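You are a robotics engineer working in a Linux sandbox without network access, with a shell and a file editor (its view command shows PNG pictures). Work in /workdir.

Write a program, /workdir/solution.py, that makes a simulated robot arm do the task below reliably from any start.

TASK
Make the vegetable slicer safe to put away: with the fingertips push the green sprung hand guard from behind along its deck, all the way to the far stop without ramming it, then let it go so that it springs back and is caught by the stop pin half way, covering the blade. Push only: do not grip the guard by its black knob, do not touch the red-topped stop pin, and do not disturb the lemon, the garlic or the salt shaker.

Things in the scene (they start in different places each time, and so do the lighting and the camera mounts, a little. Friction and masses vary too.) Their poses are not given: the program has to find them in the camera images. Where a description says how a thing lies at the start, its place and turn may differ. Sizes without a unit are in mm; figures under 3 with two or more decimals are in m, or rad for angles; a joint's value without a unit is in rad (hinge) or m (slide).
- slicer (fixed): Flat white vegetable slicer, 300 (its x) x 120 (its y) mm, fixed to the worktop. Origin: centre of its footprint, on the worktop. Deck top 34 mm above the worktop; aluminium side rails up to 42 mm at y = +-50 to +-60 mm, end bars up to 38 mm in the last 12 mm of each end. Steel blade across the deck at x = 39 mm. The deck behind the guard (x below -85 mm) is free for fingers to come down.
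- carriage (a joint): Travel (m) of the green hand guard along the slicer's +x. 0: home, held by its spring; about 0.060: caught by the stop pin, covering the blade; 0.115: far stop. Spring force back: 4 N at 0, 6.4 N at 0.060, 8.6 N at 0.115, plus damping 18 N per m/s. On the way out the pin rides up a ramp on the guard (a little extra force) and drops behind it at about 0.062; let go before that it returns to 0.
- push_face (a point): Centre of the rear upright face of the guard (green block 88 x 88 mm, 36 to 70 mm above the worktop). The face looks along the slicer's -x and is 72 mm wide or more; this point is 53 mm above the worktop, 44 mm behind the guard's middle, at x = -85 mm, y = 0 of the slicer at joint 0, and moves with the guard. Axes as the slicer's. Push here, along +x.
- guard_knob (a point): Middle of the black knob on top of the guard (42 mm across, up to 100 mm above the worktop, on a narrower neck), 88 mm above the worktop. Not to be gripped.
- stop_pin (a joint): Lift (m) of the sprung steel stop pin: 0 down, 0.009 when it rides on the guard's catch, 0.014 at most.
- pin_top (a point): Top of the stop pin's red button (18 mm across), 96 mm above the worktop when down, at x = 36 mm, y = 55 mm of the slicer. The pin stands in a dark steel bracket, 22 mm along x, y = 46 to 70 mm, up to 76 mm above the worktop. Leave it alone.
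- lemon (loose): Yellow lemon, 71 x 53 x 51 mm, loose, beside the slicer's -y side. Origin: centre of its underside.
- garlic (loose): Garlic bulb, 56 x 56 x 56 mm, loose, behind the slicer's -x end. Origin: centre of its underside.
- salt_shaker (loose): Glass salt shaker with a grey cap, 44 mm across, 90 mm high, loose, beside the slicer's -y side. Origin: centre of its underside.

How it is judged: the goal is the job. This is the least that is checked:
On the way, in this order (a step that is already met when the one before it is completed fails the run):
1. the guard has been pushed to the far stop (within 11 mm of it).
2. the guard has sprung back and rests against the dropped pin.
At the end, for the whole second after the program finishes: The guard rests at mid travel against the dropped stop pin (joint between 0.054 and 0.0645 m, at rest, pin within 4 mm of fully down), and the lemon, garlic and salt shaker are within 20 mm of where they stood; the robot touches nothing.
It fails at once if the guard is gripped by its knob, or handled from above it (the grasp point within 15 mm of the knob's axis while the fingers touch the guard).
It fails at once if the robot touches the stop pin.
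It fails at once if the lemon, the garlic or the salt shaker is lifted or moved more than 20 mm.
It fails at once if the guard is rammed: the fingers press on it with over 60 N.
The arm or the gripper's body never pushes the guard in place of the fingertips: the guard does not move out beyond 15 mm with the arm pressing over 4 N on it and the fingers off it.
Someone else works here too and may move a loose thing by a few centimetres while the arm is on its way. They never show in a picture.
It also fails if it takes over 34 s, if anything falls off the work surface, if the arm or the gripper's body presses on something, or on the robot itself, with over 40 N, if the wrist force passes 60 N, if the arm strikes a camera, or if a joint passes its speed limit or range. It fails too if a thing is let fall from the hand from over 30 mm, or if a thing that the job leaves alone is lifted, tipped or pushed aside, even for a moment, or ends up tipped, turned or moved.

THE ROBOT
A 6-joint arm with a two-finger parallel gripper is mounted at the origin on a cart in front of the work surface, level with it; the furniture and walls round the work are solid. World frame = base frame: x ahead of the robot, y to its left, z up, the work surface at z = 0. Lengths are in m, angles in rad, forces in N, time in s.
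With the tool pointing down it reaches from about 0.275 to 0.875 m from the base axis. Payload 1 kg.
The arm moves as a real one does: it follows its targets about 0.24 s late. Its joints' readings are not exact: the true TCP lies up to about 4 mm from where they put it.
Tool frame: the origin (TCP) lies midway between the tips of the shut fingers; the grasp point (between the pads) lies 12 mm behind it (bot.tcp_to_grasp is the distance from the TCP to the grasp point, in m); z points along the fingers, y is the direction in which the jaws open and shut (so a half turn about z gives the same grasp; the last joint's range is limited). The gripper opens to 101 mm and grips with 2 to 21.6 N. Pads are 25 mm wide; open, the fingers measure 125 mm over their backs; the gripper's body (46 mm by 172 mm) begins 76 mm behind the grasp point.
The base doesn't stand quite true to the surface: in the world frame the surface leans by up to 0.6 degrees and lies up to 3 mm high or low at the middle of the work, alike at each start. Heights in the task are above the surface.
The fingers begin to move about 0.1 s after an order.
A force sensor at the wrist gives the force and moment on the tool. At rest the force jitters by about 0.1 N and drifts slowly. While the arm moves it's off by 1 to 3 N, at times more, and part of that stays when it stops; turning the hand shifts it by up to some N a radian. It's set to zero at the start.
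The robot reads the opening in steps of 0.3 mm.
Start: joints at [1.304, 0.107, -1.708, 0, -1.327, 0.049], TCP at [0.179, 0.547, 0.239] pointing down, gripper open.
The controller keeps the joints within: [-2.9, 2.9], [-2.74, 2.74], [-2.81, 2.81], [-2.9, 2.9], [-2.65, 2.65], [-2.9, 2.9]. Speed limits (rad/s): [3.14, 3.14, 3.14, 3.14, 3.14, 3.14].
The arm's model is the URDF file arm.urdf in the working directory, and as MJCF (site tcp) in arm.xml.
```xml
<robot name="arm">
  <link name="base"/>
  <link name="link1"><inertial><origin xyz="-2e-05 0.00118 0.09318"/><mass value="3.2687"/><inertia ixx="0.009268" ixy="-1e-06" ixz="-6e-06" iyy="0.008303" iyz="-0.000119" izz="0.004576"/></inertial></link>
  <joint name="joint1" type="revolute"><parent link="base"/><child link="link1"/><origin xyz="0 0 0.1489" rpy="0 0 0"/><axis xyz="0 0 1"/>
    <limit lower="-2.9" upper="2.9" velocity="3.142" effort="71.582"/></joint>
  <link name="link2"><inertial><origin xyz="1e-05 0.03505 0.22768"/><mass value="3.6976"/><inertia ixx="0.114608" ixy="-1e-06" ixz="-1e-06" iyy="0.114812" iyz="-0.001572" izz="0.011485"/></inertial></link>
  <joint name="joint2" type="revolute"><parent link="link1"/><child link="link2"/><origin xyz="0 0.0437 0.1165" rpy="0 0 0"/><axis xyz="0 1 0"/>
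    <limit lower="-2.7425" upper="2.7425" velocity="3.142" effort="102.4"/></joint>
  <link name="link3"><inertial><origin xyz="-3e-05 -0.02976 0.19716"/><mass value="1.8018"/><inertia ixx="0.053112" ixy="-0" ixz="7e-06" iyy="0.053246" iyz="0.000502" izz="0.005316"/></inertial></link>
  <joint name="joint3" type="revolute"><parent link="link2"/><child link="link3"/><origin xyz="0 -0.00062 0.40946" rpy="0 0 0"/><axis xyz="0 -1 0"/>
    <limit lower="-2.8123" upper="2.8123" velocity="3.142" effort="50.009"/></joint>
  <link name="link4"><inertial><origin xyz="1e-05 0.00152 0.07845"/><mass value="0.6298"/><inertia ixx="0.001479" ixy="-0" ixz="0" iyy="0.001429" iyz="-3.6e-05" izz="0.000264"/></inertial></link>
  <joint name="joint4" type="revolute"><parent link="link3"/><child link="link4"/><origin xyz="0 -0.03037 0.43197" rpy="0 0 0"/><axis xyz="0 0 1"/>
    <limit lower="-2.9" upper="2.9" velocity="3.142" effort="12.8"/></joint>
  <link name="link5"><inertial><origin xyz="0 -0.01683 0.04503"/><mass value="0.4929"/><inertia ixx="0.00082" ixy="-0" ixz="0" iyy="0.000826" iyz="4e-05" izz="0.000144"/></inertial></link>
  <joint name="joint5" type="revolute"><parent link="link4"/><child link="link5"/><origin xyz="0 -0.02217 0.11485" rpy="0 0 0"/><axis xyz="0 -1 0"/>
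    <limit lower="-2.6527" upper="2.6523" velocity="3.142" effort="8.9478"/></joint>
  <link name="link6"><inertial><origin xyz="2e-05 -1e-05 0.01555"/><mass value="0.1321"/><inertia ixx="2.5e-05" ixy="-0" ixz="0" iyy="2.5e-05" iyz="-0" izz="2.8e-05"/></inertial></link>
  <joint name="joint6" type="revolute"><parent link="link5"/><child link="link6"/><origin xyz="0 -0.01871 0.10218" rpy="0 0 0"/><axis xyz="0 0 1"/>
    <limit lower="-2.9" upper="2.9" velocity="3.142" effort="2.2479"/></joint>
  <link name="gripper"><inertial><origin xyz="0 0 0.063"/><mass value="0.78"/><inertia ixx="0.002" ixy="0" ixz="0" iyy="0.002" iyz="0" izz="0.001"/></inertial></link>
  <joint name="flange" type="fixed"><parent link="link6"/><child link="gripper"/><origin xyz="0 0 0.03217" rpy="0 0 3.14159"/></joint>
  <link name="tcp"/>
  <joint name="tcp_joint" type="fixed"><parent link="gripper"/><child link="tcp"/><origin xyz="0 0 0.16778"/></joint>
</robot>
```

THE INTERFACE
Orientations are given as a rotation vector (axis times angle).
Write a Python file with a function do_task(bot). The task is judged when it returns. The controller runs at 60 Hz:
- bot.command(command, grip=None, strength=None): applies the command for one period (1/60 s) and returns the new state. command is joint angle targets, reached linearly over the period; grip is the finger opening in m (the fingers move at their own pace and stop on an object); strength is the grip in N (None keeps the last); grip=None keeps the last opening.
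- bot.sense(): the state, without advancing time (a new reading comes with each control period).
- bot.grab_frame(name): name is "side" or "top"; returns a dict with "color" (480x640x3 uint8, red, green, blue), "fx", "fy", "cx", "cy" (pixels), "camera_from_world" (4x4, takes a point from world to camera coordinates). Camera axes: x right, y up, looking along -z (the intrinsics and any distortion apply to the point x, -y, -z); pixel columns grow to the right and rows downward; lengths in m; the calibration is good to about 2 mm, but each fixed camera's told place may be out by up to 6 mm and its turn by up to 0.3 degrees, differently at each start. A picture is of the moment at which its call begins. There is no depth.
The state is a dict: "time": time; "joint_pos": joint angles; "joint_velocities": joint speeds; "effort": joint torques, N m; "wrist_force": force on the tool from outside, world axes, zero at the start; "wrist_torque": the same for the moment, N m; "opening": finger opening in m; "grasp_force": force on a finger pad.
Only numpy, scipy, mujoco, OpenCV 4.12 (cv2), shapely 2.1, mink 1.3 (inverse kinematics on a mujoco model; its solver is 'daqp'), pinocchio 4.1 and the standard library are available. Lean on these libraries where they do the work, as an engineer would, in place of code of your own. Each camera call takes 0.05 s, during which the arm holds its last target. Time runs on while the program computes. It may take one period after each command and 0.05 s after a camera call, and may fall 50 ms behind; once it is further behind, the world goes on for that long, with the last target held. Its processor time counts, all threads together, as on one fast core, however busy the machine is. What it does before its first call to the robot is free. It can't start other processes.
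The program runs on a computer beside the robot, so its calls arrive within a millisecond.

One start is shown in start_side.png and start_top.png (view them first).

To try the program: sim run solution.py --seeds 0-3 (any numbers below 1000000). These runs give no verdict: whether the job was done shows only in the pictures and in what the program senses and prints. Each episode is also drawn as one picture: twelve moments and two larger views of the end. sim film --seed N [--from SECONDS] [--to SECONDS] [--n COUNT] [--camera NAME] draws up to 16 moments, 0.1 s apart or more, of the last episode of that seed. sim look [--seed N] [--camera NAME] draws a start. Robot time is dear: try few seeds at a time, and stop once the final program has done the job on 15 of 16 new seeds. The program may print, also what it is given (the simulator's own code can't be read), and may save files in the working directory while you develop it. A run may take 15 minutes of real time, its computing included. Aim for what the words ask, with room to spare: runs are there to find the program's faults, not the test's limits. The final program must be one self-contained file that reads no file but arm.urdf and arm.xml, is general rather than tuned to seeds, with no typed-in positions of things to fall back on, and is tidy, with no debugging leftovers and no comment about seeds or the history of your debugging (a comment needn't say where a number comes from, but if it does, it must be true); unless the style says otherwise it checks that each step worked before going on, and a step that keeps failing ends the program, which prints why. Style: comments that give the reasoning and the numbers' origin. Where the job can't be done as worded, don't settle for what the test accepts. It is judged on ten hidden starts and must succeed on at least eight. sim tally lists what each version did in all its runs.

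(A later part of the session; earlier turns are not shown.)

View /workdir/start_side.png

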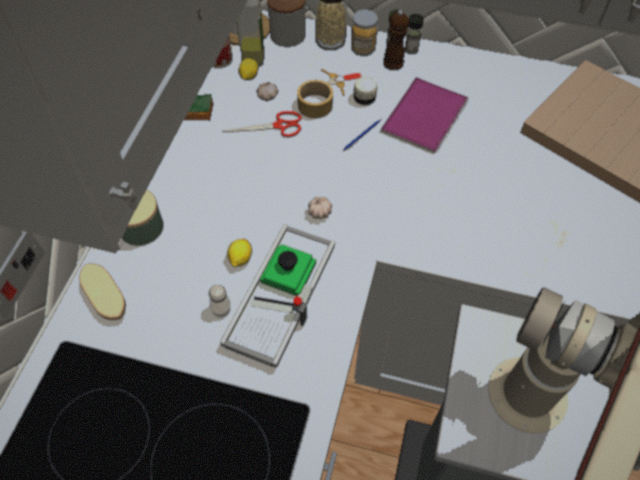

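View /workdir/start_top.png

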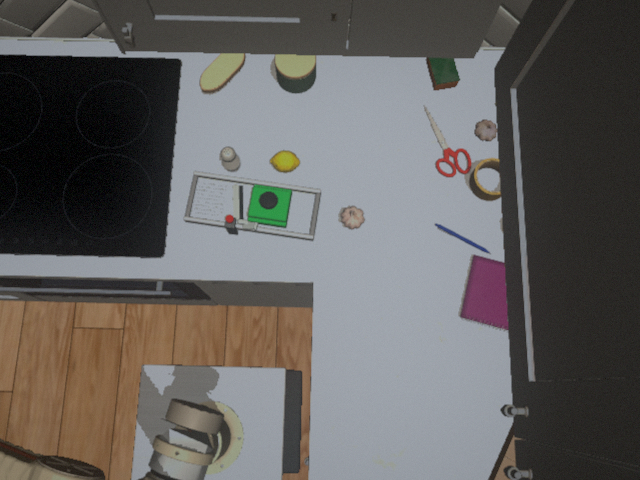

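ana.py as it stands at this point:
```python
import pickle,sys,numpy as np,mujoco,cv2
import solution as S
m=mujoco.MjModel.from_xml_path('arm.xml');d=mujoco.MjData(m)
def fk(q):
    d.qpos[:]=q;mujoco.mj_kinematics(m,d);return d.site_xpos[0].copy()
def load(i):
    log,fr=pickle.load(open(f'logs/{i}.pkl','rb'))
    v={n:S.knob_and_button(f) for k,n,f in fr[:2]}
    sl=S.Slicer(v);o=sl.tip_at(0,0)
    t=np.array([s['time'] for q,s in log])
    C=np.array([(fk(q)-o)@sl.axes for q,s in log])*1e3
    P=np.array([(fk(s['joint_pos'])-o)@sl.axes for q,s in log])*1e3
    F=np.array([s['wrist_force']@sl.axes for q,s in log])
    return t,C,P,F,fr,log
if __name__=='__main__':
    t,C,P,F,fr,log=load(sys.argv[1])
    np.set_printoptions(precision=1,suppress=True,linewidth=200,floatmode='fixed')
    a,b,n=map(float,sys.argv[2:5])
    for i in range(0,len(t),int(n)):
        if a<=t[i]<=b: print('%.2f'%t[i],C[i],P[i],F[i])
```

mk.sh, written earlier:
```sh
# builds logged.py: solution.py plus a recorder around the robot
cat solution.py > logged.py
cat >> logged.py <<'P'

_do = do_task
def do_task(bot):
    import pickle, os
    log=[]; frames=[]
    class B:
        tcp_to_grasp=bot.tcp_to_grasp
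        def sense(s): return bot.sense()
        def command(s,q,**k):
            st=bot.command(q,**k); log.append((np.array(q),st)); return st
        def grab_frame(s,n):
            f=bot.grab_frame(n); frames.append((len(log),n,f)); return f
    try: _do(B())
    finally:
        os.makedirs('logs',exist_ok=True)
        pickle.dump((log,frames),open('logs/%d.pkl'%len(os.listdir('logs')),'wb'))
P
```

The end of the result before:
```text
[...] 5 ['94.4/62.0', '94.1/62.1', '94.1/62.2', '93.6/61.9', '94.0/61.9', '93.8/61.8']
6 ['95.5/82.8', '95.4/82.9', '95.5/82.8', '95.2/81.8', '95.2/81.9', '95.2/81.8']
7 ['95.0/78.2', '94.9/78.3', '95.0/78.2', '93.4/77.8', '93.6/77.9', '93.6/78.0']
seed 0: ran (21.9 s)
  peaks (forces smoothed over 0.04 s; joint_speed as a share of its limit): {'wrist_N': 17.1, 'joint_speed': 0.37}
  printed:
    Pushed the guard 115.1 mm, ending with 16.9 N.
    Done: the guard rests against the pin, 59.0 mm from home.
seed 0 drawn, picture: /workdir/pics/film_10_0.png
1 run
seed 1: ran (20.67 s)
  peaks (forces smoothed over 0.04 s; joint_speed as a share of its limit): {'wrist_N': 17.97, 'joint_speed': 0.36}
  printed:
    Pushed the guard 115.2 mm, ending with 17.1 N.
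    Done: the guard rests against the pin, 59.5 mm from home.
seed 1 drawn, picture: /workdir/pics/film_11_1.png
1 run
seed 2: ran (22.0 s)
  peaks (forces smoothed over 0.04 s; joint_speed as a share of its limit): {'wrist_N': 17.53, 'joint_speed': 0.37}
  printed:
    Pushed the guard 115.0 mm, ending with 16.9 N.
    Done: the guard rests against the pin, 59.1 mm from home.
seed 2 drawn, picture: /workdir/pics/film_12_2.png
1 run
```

```bash
cd /workdir; sim film --seed 2 --from 5 --to 17 --n 12 --camera side; python3 ana.py 3 3 19 12
```

View /workdir/pics/film_11_1.png

```text
picture: /workdir/pics/part_0_2.png
3.12 [-18.8   0.2 160.1] [ -2.4   4.1 162.3] [-0.3 -0.1 -0.2]
3.32 [-20.0   0.0 160.0] [-15.6   1.1 160.8] [-0.6 -0.6  0.0]
3.52 [-20.0   0.0 160.0] [-18.9   0.2 160.2] [-0.1 -0.4  0.0]
3.72 [-20.0   0.0 160.0] [-19.6   0.0 160.0] [-0.5 -0.4  0.1]
3.92 [-20.0   0.0 158.8] [-19.8   0.0 160.0] [-0.4 -0.1  0.2]
4.12 [-20.0   0.0 147.0] [-19.8  -1.1 159.1] [-0.6 -0.3  0.6]
4.32 [-20.0   0.0 123.6] [-19.9  -1.0 147.9] [-0.1 -0.2  0.2]
4.52 [-20.0   0.0  99.6] [-20.0  -0.3 126.0] [-0.8  0.6  1.2]
4.72 [-20.0   0.0  86.6] [-20.0   0.2 103.3] [-0.2 -0.7  0.4]
4.92 [-20.0   0.0  83.8] [-20.1   0.2  89.8] [-0.6 -0.3 -0.7]
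5.12 [-20.0   0.0  78.8] [-20.0  -0.6  85.0] [-0.7 -0.4 -0.4]
5.32 [-20.0   0.0  73.8] [-20.0  -0.2  79.7] [-0.1 -0.1 -0.5]
5.52 [-20.0   0.0  68.8] [-20.0  -0.1  74.6] [-0.8  0.3  0.1]
5.72 [-20.0   0.0  63.8] [-20.0  -0.1  69.5] [-0.4 -0.6  0.2]
5.92 [-20.0   0.0  58.8] [-20.0  -0.0  64.5] [-0.7  0.0  0.0]
6.12 [-20.0   0.0  53.8] [-20.0  -0.1  59.6] [-0.4 -0.0 -0.1]
6.32 [-20.0   0.0  48.8] [-20.0  -0.0  54.6] [-0.4 -0.5 -0.1]
6.52 [-20.0   0.0  48.0] [-20.0   0.1  49.8] [-0.8 -0.2 -0.3]
6.72 [-20.0   0.0  48.0] [-20.0  -0.1  48.5] [-0.1 -0.2 -0.4]
6.92 [-20.0   0.0  48.0] [-20.0  -0.1  48.2] [-0.2 -0.2 -0.0]
7.12 [-20.0   0.0  48.0] [-20.0  -0.1  48.1] [-0.3 -0.2 -0.1]
7.32 [-20.0   0.0  48.0] [-20.0  -0.0  48.0] [-0.5  0.0 -0.1]
7.52 [-16.7   0.0  48.0] [-20.0   0.0  48.0] [-0.4 -0.1 -0.1]
7.72 [-12.7   0.0  48.0] [-17.2   0.2  47.8] [-0.4 -0.3 -0.7]
7.92 [-8.7  0.0 48.0] [-13.4   0.6  47.6] [-0.6 -0.3 -0.2]
8.12 [-4.8  0.0 48.0] [-9.4  0.6 47.5] [-0.2 -0.1  0.4]
8.32 [-0.8  0.0 48.0] [-5.3  0.1 47.9] [-0.3 -0.2 -0.4]
8.52 [ 3.2  0.0 48.0] [-4.2  0.2 47.9] [-5.6 -0.5  0.2]
8.72 [ 7.2  0.0 48.0] [ 0.8  0.1 47.9] [-5.3 -0.6 -0.7]
8.92 [11.1  0.0 48.0] [ 4.7  0.1 47.9] [-5.4 -0.7 -0.4]
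9.12 [15.1  0.0 48.0] [ 8.6  0.1 47.8] [-5.5 -0.5  0.1]
9.32 [19.1  0.0 48.0] [12.5  0.1 47.8] [-6.0 -0.6 -0.2]
9.52 [23.0  0.0 48.0] [16.4  0.1 47.8] [-6.4 -0.8 -0.3]
9.72 [27.0  0.0 48.0] [20.2  0.1 47.8] [-5.8 -1.0  0.3]
9.92 [30.0  0.0 48.0] [23.3  0.1 47.8] [-8.2 -0.8 -0.3]
10.12 [31.4  0.0 48.0] [26.0  0.1 47.8] [-6.8 -1.1 -0.7]
10.32 [36.6  0.0 48.0] [27.9  0.1 47.8] [-7.5 -1.0 -0.5]
10.52 [46.4  0.0 48.0] [32.2  0.1 47.7] [-8.3 -0.7 -0.0]
10.72 [59.8  0.0 48.0] [40.2  0.1 47.7] [-9.4 -1.1  0.3]
10.92 [74.6  0.0 48.0] [53.1  0.1 47.6] [-8.6 -1.1  0.7]
11.12 [88.3  0.0 48.0] [67.6  0.0 47.5] [-9.1 -0.5  0.5]
11.32 [98.8  0.0 48.0] [80.9 -0.0 47.5] [-9.9 -1.5  0.4]
11.52 [104.9   0.0  48.0] [91.5 -0.0 47.4] [-9.1 -1.9 -0.1]
11.72 [106.7   0.0  48.0] [98.2 -0.1 47.4] [-8.8 -2.0  0.6]
11.92 [107.7   0.0  48.0] [101.0  -0.1  47.4] [-9.0 -1.9  0.7]
12.12 [109.3   0.0  48.0] [102.4  -0.1  47.4] [-9.0 -2.1 -0.0]
12.32 [110.9   0.0  48.0] [103.9  -0.1  47.3] [-9.2 -2.1  0.4]
12.52 [112.5   0.0  48.0] [105.4  -0.1  47.3] [-9.3 -2.5  0.2]
12.72 [114.1   0.0  48.0] [106.9  -0.1  47.3] [-9.5 -2.2  0.7]
12.92 [115.7   0.0  48.0] [108.5  -0.1  47.3] [-9.7 -1.8  0.5]
13.12 [117.3   0.0  48.0] [109.9  -0.1  47.3] [-9.8 -2.2  0.4]
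13.32 [118.9   0.0  48.0] [109.8  -0.0  47.3] [-11.8  -2.2   1.1]
13.52 [120.5   0.0  48.0] [109.8  -0.0  47.4] [-13.9  -2.3   1.6]
13.72 [122.1   0.0  48.0] [109.8  -0.0  47.4] [-15.5  -2.6   1.9]
13.92 [122.2   0.0  48.0] [109.8   0.0  47.4] [-16.8  -2.7   2.3]
14.12 [122.2   0.0  48.0] [109.8   0.0  47.5] [-17.3  -2.6   2.3]
14.32 [121.8   0.0  48.0] [109.8   0.0  47.5] [-17.2  -2.6   2.5]
14.52 [110.9   0.0  48.0] [109.8   0.0  47.5] [-16.2  -2.3   2.2]
14.72 [83.3  0.0 48.0] [107.7  -0.1  47.3] [-5.6 -1.1 -0.3]
14.92 [50.7  0.0 48.0] [85.0 -0.1 47.4] [-5.7  0.3 -0.0]
15.12 [29.4  0.0 48.0] [56.1 -0.0 47.5] [-4.5  0.4 -0.2]
15.32 [24.8  0.0 48.0] [36.6 -1.5 48.9] [-0.8  0.2  0.8]
15.52 [24.8  0.0 48.0] [27.9 -0.4 48.2] [-0.4  0.2  0.2]
15.72 [24.8  0.0 48.0] [25.7 -0.1 48.0] [-0.3 -0.3 -0.1]
15.92 [24.8  0.0 48.5] [25.1 -0.0 48.0] [-0.1  0.4 -0.0]
16.12 [24.8  0.0 58.4] [24.8  0.5 48.8] [-0.4  0.2 -0.2]
16.32 [25.0  0.0 83.6] [24.5  1.8 57.4] [-0.2  0.1 -0.3]
16.52 [ 25.1   0.0 116.5] [24.8  0.2 81.3] [-1.0 -0.7 -0.2]
16.72 [ 25.3   0.0 144.6] [ 25.0  -0.5 112.2] [-1.3 -0.2 -0.2]
16.92 [ 25.3   0.0 158.4] [ 25.0  -0.8 139.9] [-0.6 -1.0  1.4]
17.12 [ 25.4   0.0 160.0] [ 25.1  -0.3 154.7] [ 0.2  0.4 -0.1]
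17.32 [ 29.7   1.3 160.3] [ 25.4   0.4 158.4] [-0.2  0.0 -0.1]
17.52 [ 47.8   6.9 161.8] [ 30.1   1.6 159.8] [-0.5 -0.2 -0.4]
17.72 [ 84.8  20.3 164.8] [ 47.5   5.8 162.6] [-1.2 -0.5 -0.5]
17.92 [140.1  45.6 169.6] [ 82.2  18.5 165.2] [-1.4 -1.0 -0.1]
18.12 [208.8  87.2 176.0] [134.8  41.8 169.8] [ 0.5 -0.6 -0.3]
18.32 [282.7 147.8 184.0] [201.4  80.4 176.1] [ 1.1 -1.9  0.7]
18.52 [352.5 227.5 193.3] [273.5 138.3 182.6] [ 2.3  0.0 -2.8]
18.72 [410.0 322.6 203.3] [344.1 214.3 192.5] [ 1.2 -0.8 -0.1]
18.92 [449.3 425.5 212.8] [403.1 306.5 202.1] [ 0.3 -0.4 -0.7]
```

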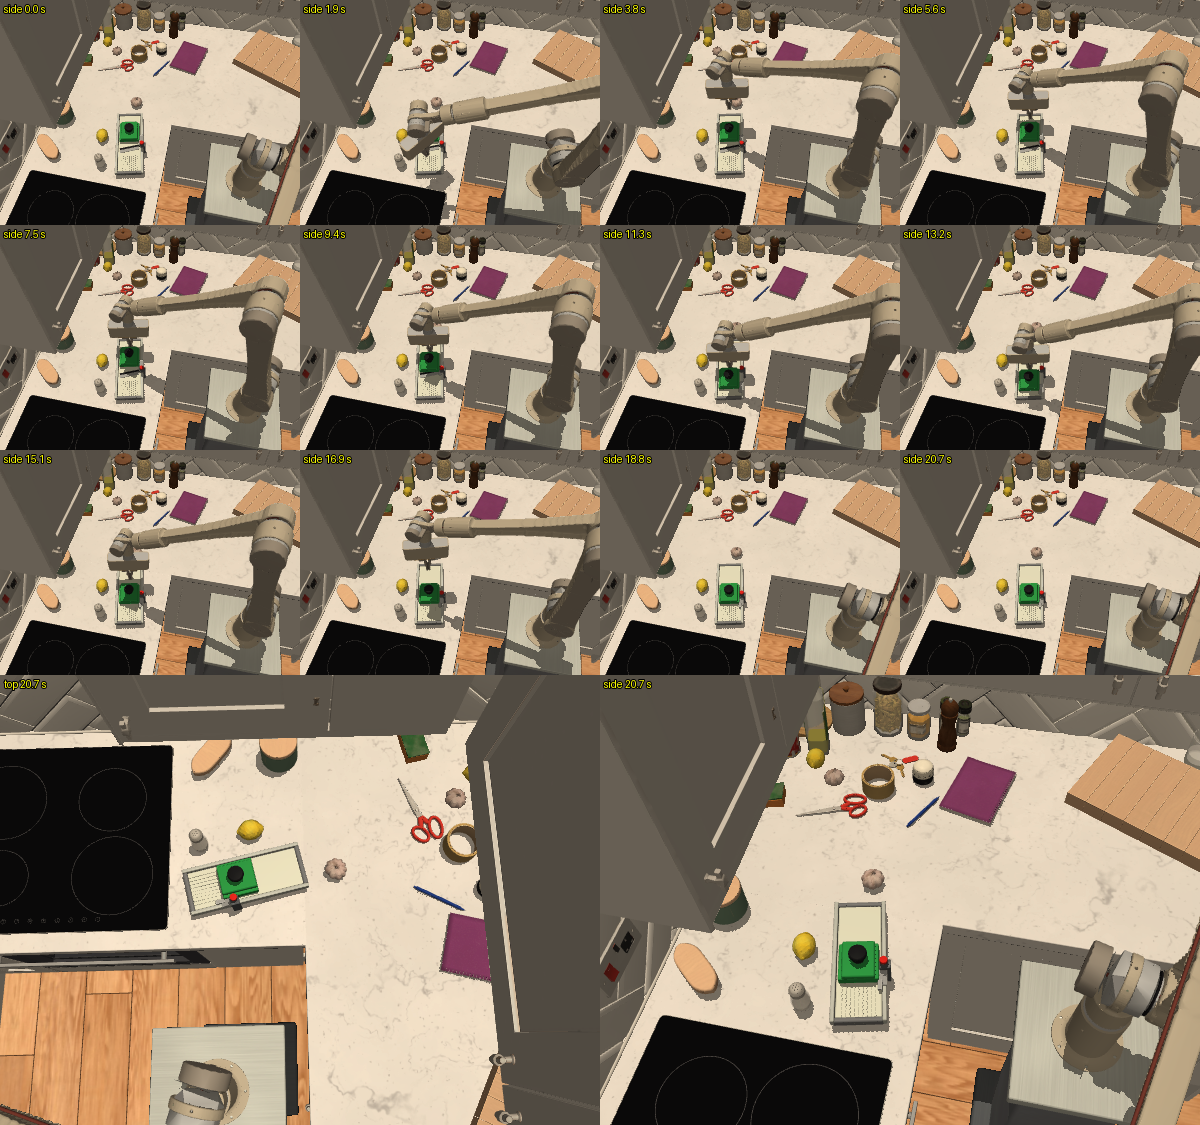

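View /workdir/pics/part_0_2.png

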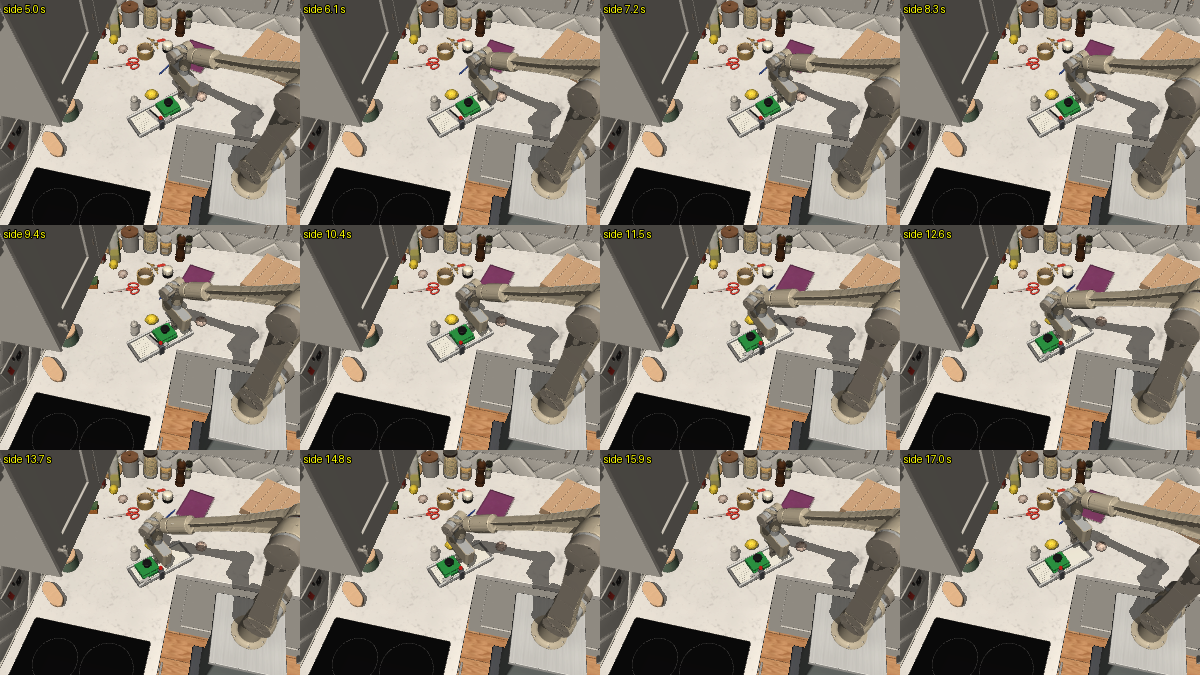

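```bash
cd /workdir; sim run solution.py --seeds 100-107
```

```text
seed 100: ran (21.47 s)
  peaks (forces smoothed over 0.04 s; joint_speed as a share of its limit): {'wrist_N': 17.38, 'joint_speed': 0.37}
  printed:
    Pushed the guard 115.0 mm, ending with 17.0 N.
    Done: the guard rests against the pin, 58.6 mm from home.
seed 101: ran (21.73 s)
  peaks (forces smoothed over 0.04 s; joint_speed as a share of its limit): {'wrist_N': 17.53, 'joint_speed': 0.37}
  printed:
    Pushed the guard 115.1 mm, ending with 17.1 N.
    Done: the guard rests against the pin, 58.9 mm from home.
seed 102: ran (21.63 s)
  peaks (forces smoothed over 0.04 s; joint_speed as a share of its limit): {'wrist_N': 17.61, 'joint_speed': 0.37}
  printed:
    Pushed the guard 115.0 mm, ending with 17.0 N.
    Done: the guard rests against the pin, 59.5 mm from home.
seed 103: ran (20.78 s)
  peaks (forces smoothed over 0.04 s; joint_speed as a share of its limit): {'wrist_N': 18.39, 'joint_speed': 0.37}
  printed:
    Pushed the guard 115.2 mm, ending with 17.2 N.
    Done: the guard rests against the pin, 59.3 mm from home.
seed 104: ran (21.78 s)
  peaks (forces smoothed over 0.04 s; joint_speed as a share of its limit): {'wrist_N': 17.48, 'joint_speed': 0.37}
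  printed:
    Pushed the guard 115.0 mm, ending with 16.9 N.
    Done: the guard rests against the pin, 59.3 mm from home.
seed 105: ran (21.08 s)
  peaks (forces smoothed over 0.04 s; joint_speed as a share of its limit): {'wrist_N': 17.39, 'joint_speed': 0.37}
  printed:
    Pushed the guard 115.1 mm, ending with 17.2 N.
    Done: the guard rests against the pin, 59.3 mm from home.
seed 106: ran (22.42 s)
  peaks (forces smoothed over 0.04 s; joint_speed as a share of its limit): {'wrist_N': 17.56, 'joint_speed': 0.37}
  printed:
    Pushed the guard 115.1 mm, ending with 17.1 N.
    Done: the guard rests against the pin, 59.6 mm from home.
seed 107: ran (21.42 s)
  peaks (forces smoothed over 0.04 s; joint_speed as a share of its limit): {'wrist_N': 17.66, 'joint_speed': 0.37}
  printed:
    Pushed the guard 115.1 mm, ending with 17.2 N.
    Done: the guard rests against the pin, 59.3 mm from home.
seed 100 drawn, picture: /workdir/pics/film_20_100.png
seed 101 drawn, picture: /workdir/pics/film_20_101.png
seed 102 drawn, picture: /workdir/pics/film_20_102.png
seed 103 drawn, picture: /workdir/pics/film_20_103.png
seed 104 drawn, picture: /workdir/pics/film_20_104.png
seed 105 drawn, picture: /workdir/pics/film_20_105.png
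seed 106 drawn, picture: /workdir/pics/film_20_106.png
seed 107 drawn, picture: /workdir/pics/film_20_107.png
8 run
```

```bash
cd /workdir; sim run solution.py --seeds 108-115 | grep -v drawn; sim tally; python3 -c "
import cv2,numpy as np,glob
T=[]
for s in range(100,116):
    im=cv2.imread(glob.glob(f'pics/film_*_{s}.png')[0])
    a=im[0:225,0:300][55:195,65:205];b=im[450:675,900:1200][55:195,65:205]
    t=cv2.resize(np.hstack([a,b,cv2.convertScaleAbs(cv2.absdiff(a,b),alpha=2)]),None,fx=1.4,fy=1.4,interpolation=cv2.INTER_CUBIC)
    cv2.putText(t,str(s),(4,16),0,.55,(0,0,255),2);T.append(t)
T+=[T[0]*0]*2
cv2.imwrite('m.png',np.vstack([np.hstack(T[i:i+3]) for i in range(0,18,3)]))"
```

View /workdir/m.png

```text
seed 108: ran (21.63 s)
  peaks (forces smoothed over 0.04 s; joint_speed as a share of its limit): {'wrist_N': 18.05, 'joint_speed': 0.37}
  printed:
    Pushed the guard 114.8 mm, ending with 17.1 N.
    Done: the guard rests against the pin, 59.2 mm from home.
seed 109: ran (21.15 s)
  peaks (forces smoothed over 0.04 s; joint_speed as a share of its limit): {'wrist_N': 17.93, 'joint_speed': 0.37}
  printed:
    Pushed the guard 114.9 mm, ending with 17.2 N.
    Done: the guard rests against the pin, 59.5 mm from home.
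seed 110: ran (21.05 s)
  peaks (forces smoothed over 0.04 s; joint_speed as a share of its limit): {'wrist_N': 18.1, 'joint_speed': 0.36}
  printed:
    Pushed the guard 115.2 mm, ending with 17.5 N.
    Done: the guard rests against the pin, 59.3 mm from home.
seed 111: ran (21.87 s)
  peaks (forces smoothed over 0.04 s; joint_speed as a share of its limit): {'wrist_N': 18.04, 'joint_speed': 0.37}
  printed:
    Pushed the guard 115.1 mm, ending with 17.2 N.
    Done: the guard rests against the pin, 59.5 mm from home.
seed 112: ran (21.17 s)
  peaks (forces smoothed over 0.04 s; joint_speed as a share of its limit): {'wrist_N': 18.93, 'joint_speed': 0.37}
  printed:
    Pushed the guard 114.7 mm, ending with 17.0 N.
    Done: the guard rests against the pin, 59.9 mm from home.
seed 113: ran (21.88 s)
  peaks (forces smoothed over 0.04 s; joint_speed as a share of its limit): {'wrist_N': 19.12, 'joint_speed': 0.37}
  printed:
    Pushed the guard 115.2 mm, ending with 17.3 N.
    Done: the guard rests against the pin, 59.4 mm from home.
seed 114: ran (22.1 s)
  peaks (forces smoothed over 0.04 s; joint_speed as a share of its limit): {'wrist_N': 17.86, 'joint_speed': 0.37}
  printed:
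    Pushed the guard 115.1 mm, ending with 17.1 N.
    Done: the guard rests against the pin, 59.4 mm from home.
seed 115: ran (21.42 s)
  peaks (forces smoothed over 0.04 s; joint_speed as a share of its limit): {'wrist_N': 19.57, 'joint_speed': 0.37}
  printed:
    Pushed the guard 115.2 mm, ending with 17.4 N.
    Done: the guard rests against the pin, 59.3 mm from home.
8 run
version 1, grab.py: 1 runs, on seeds 0; peak wrist force 0 N, highest fall 0 mm, largest shift of a thing to be left alone 0 mm
version 2, grab.py: 7 runs, on seeds 1-7; peak wrist force 0 N, highest fall 0 mm, largest shift of a thing to be left alone 1 mm
version 3, logged.py: 1 runs, on seeds 3; peak wrist force 18 N, highest fall 0 mm, largest shift of a thing to be left alone 0 mm
version 4, logged.py: 3 runs, on seeds 0-2; peak wrist force 18 N, highest fall 0 mm, largest shift of a thing to be left alone 0 mm
version 5, solution.py as it stands: 16 runs, on seeds 100-115; peak wrist force 20 N, highest fall 0 mm, largest shift of a thing to be left alone 1 mm
```

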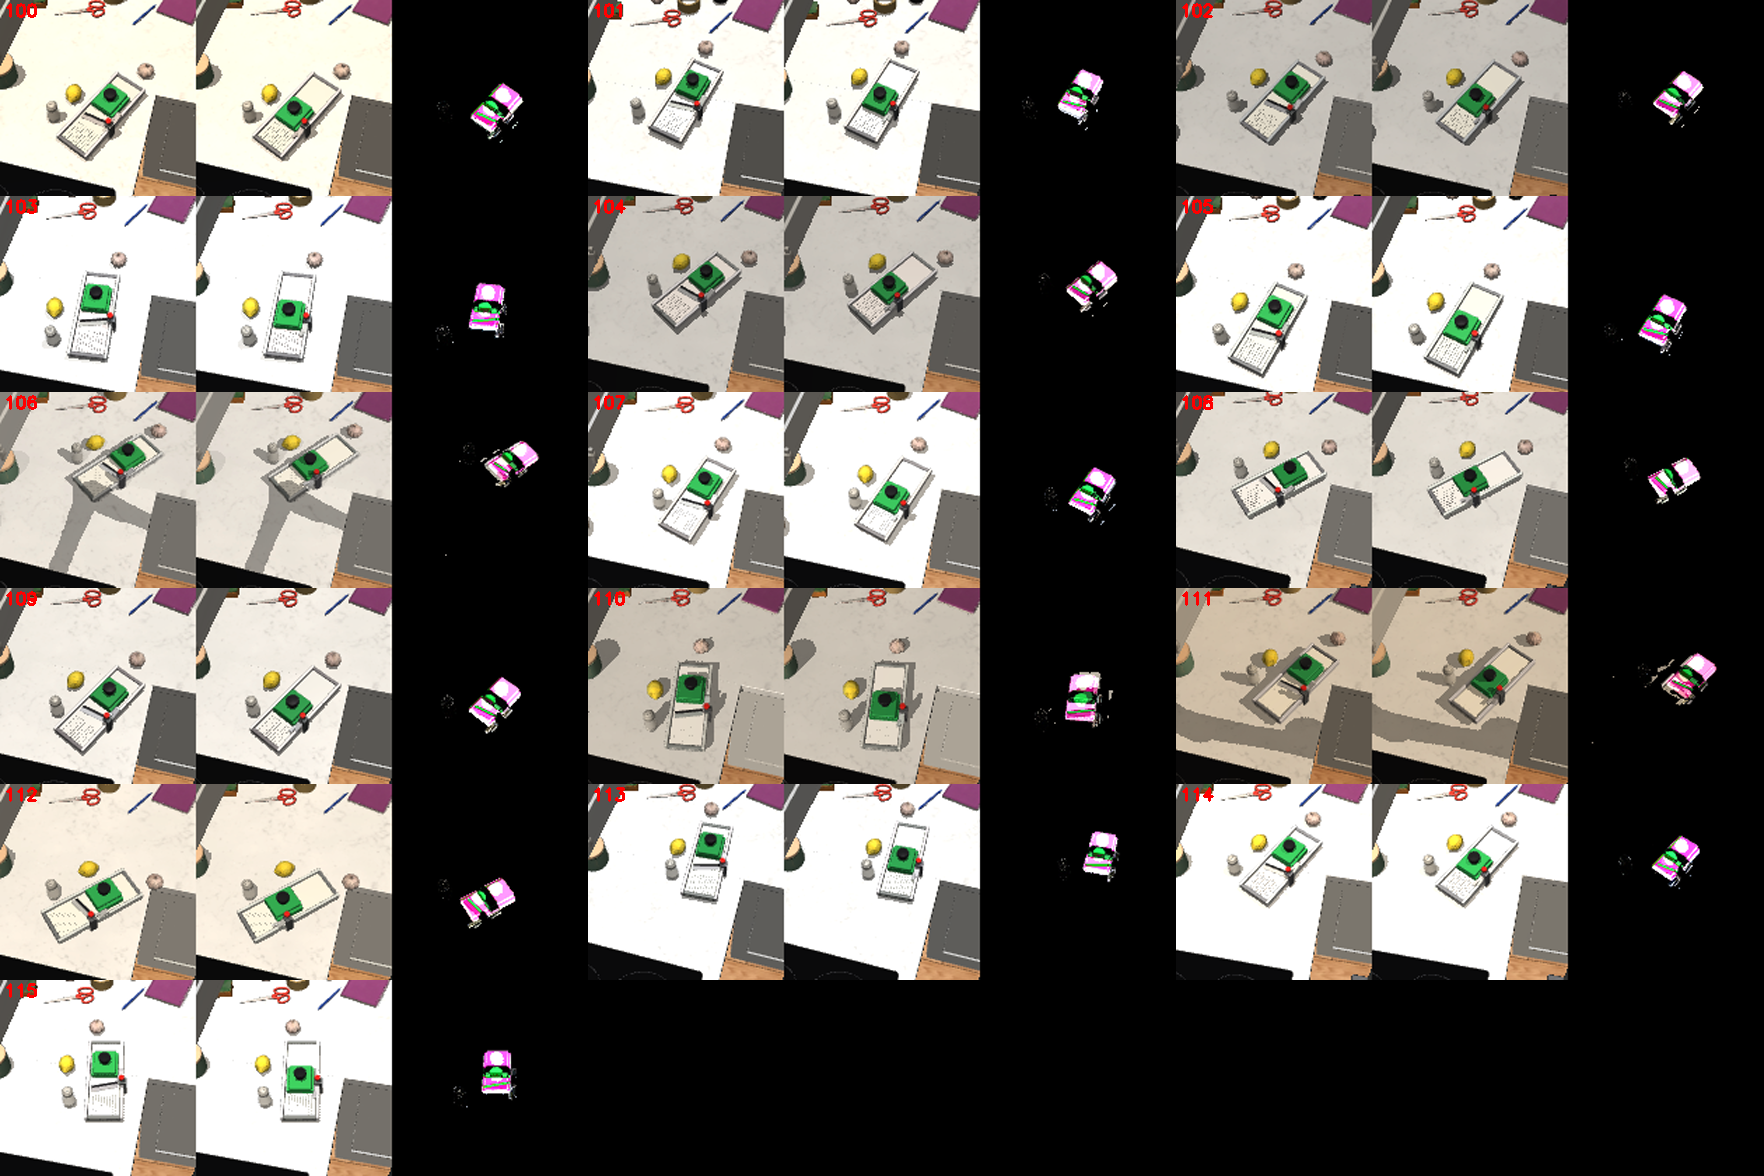

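```bash
cd /workdir; rm -rf grab.py vis.py ana.py mk.sh logged.py data logs m.png m2.png __pycache__; ls; sim tally | tail -1
```

```text
arm.urdf
arm.xml
pics
solution.py
start_side.png
start_top.png
version 5, solution.py as it stands: 16 runs, on seeds 100-115; peak wrist force 20 N, highest fall 0 mm, largest shift of a thing to be left alone 1 mm
```

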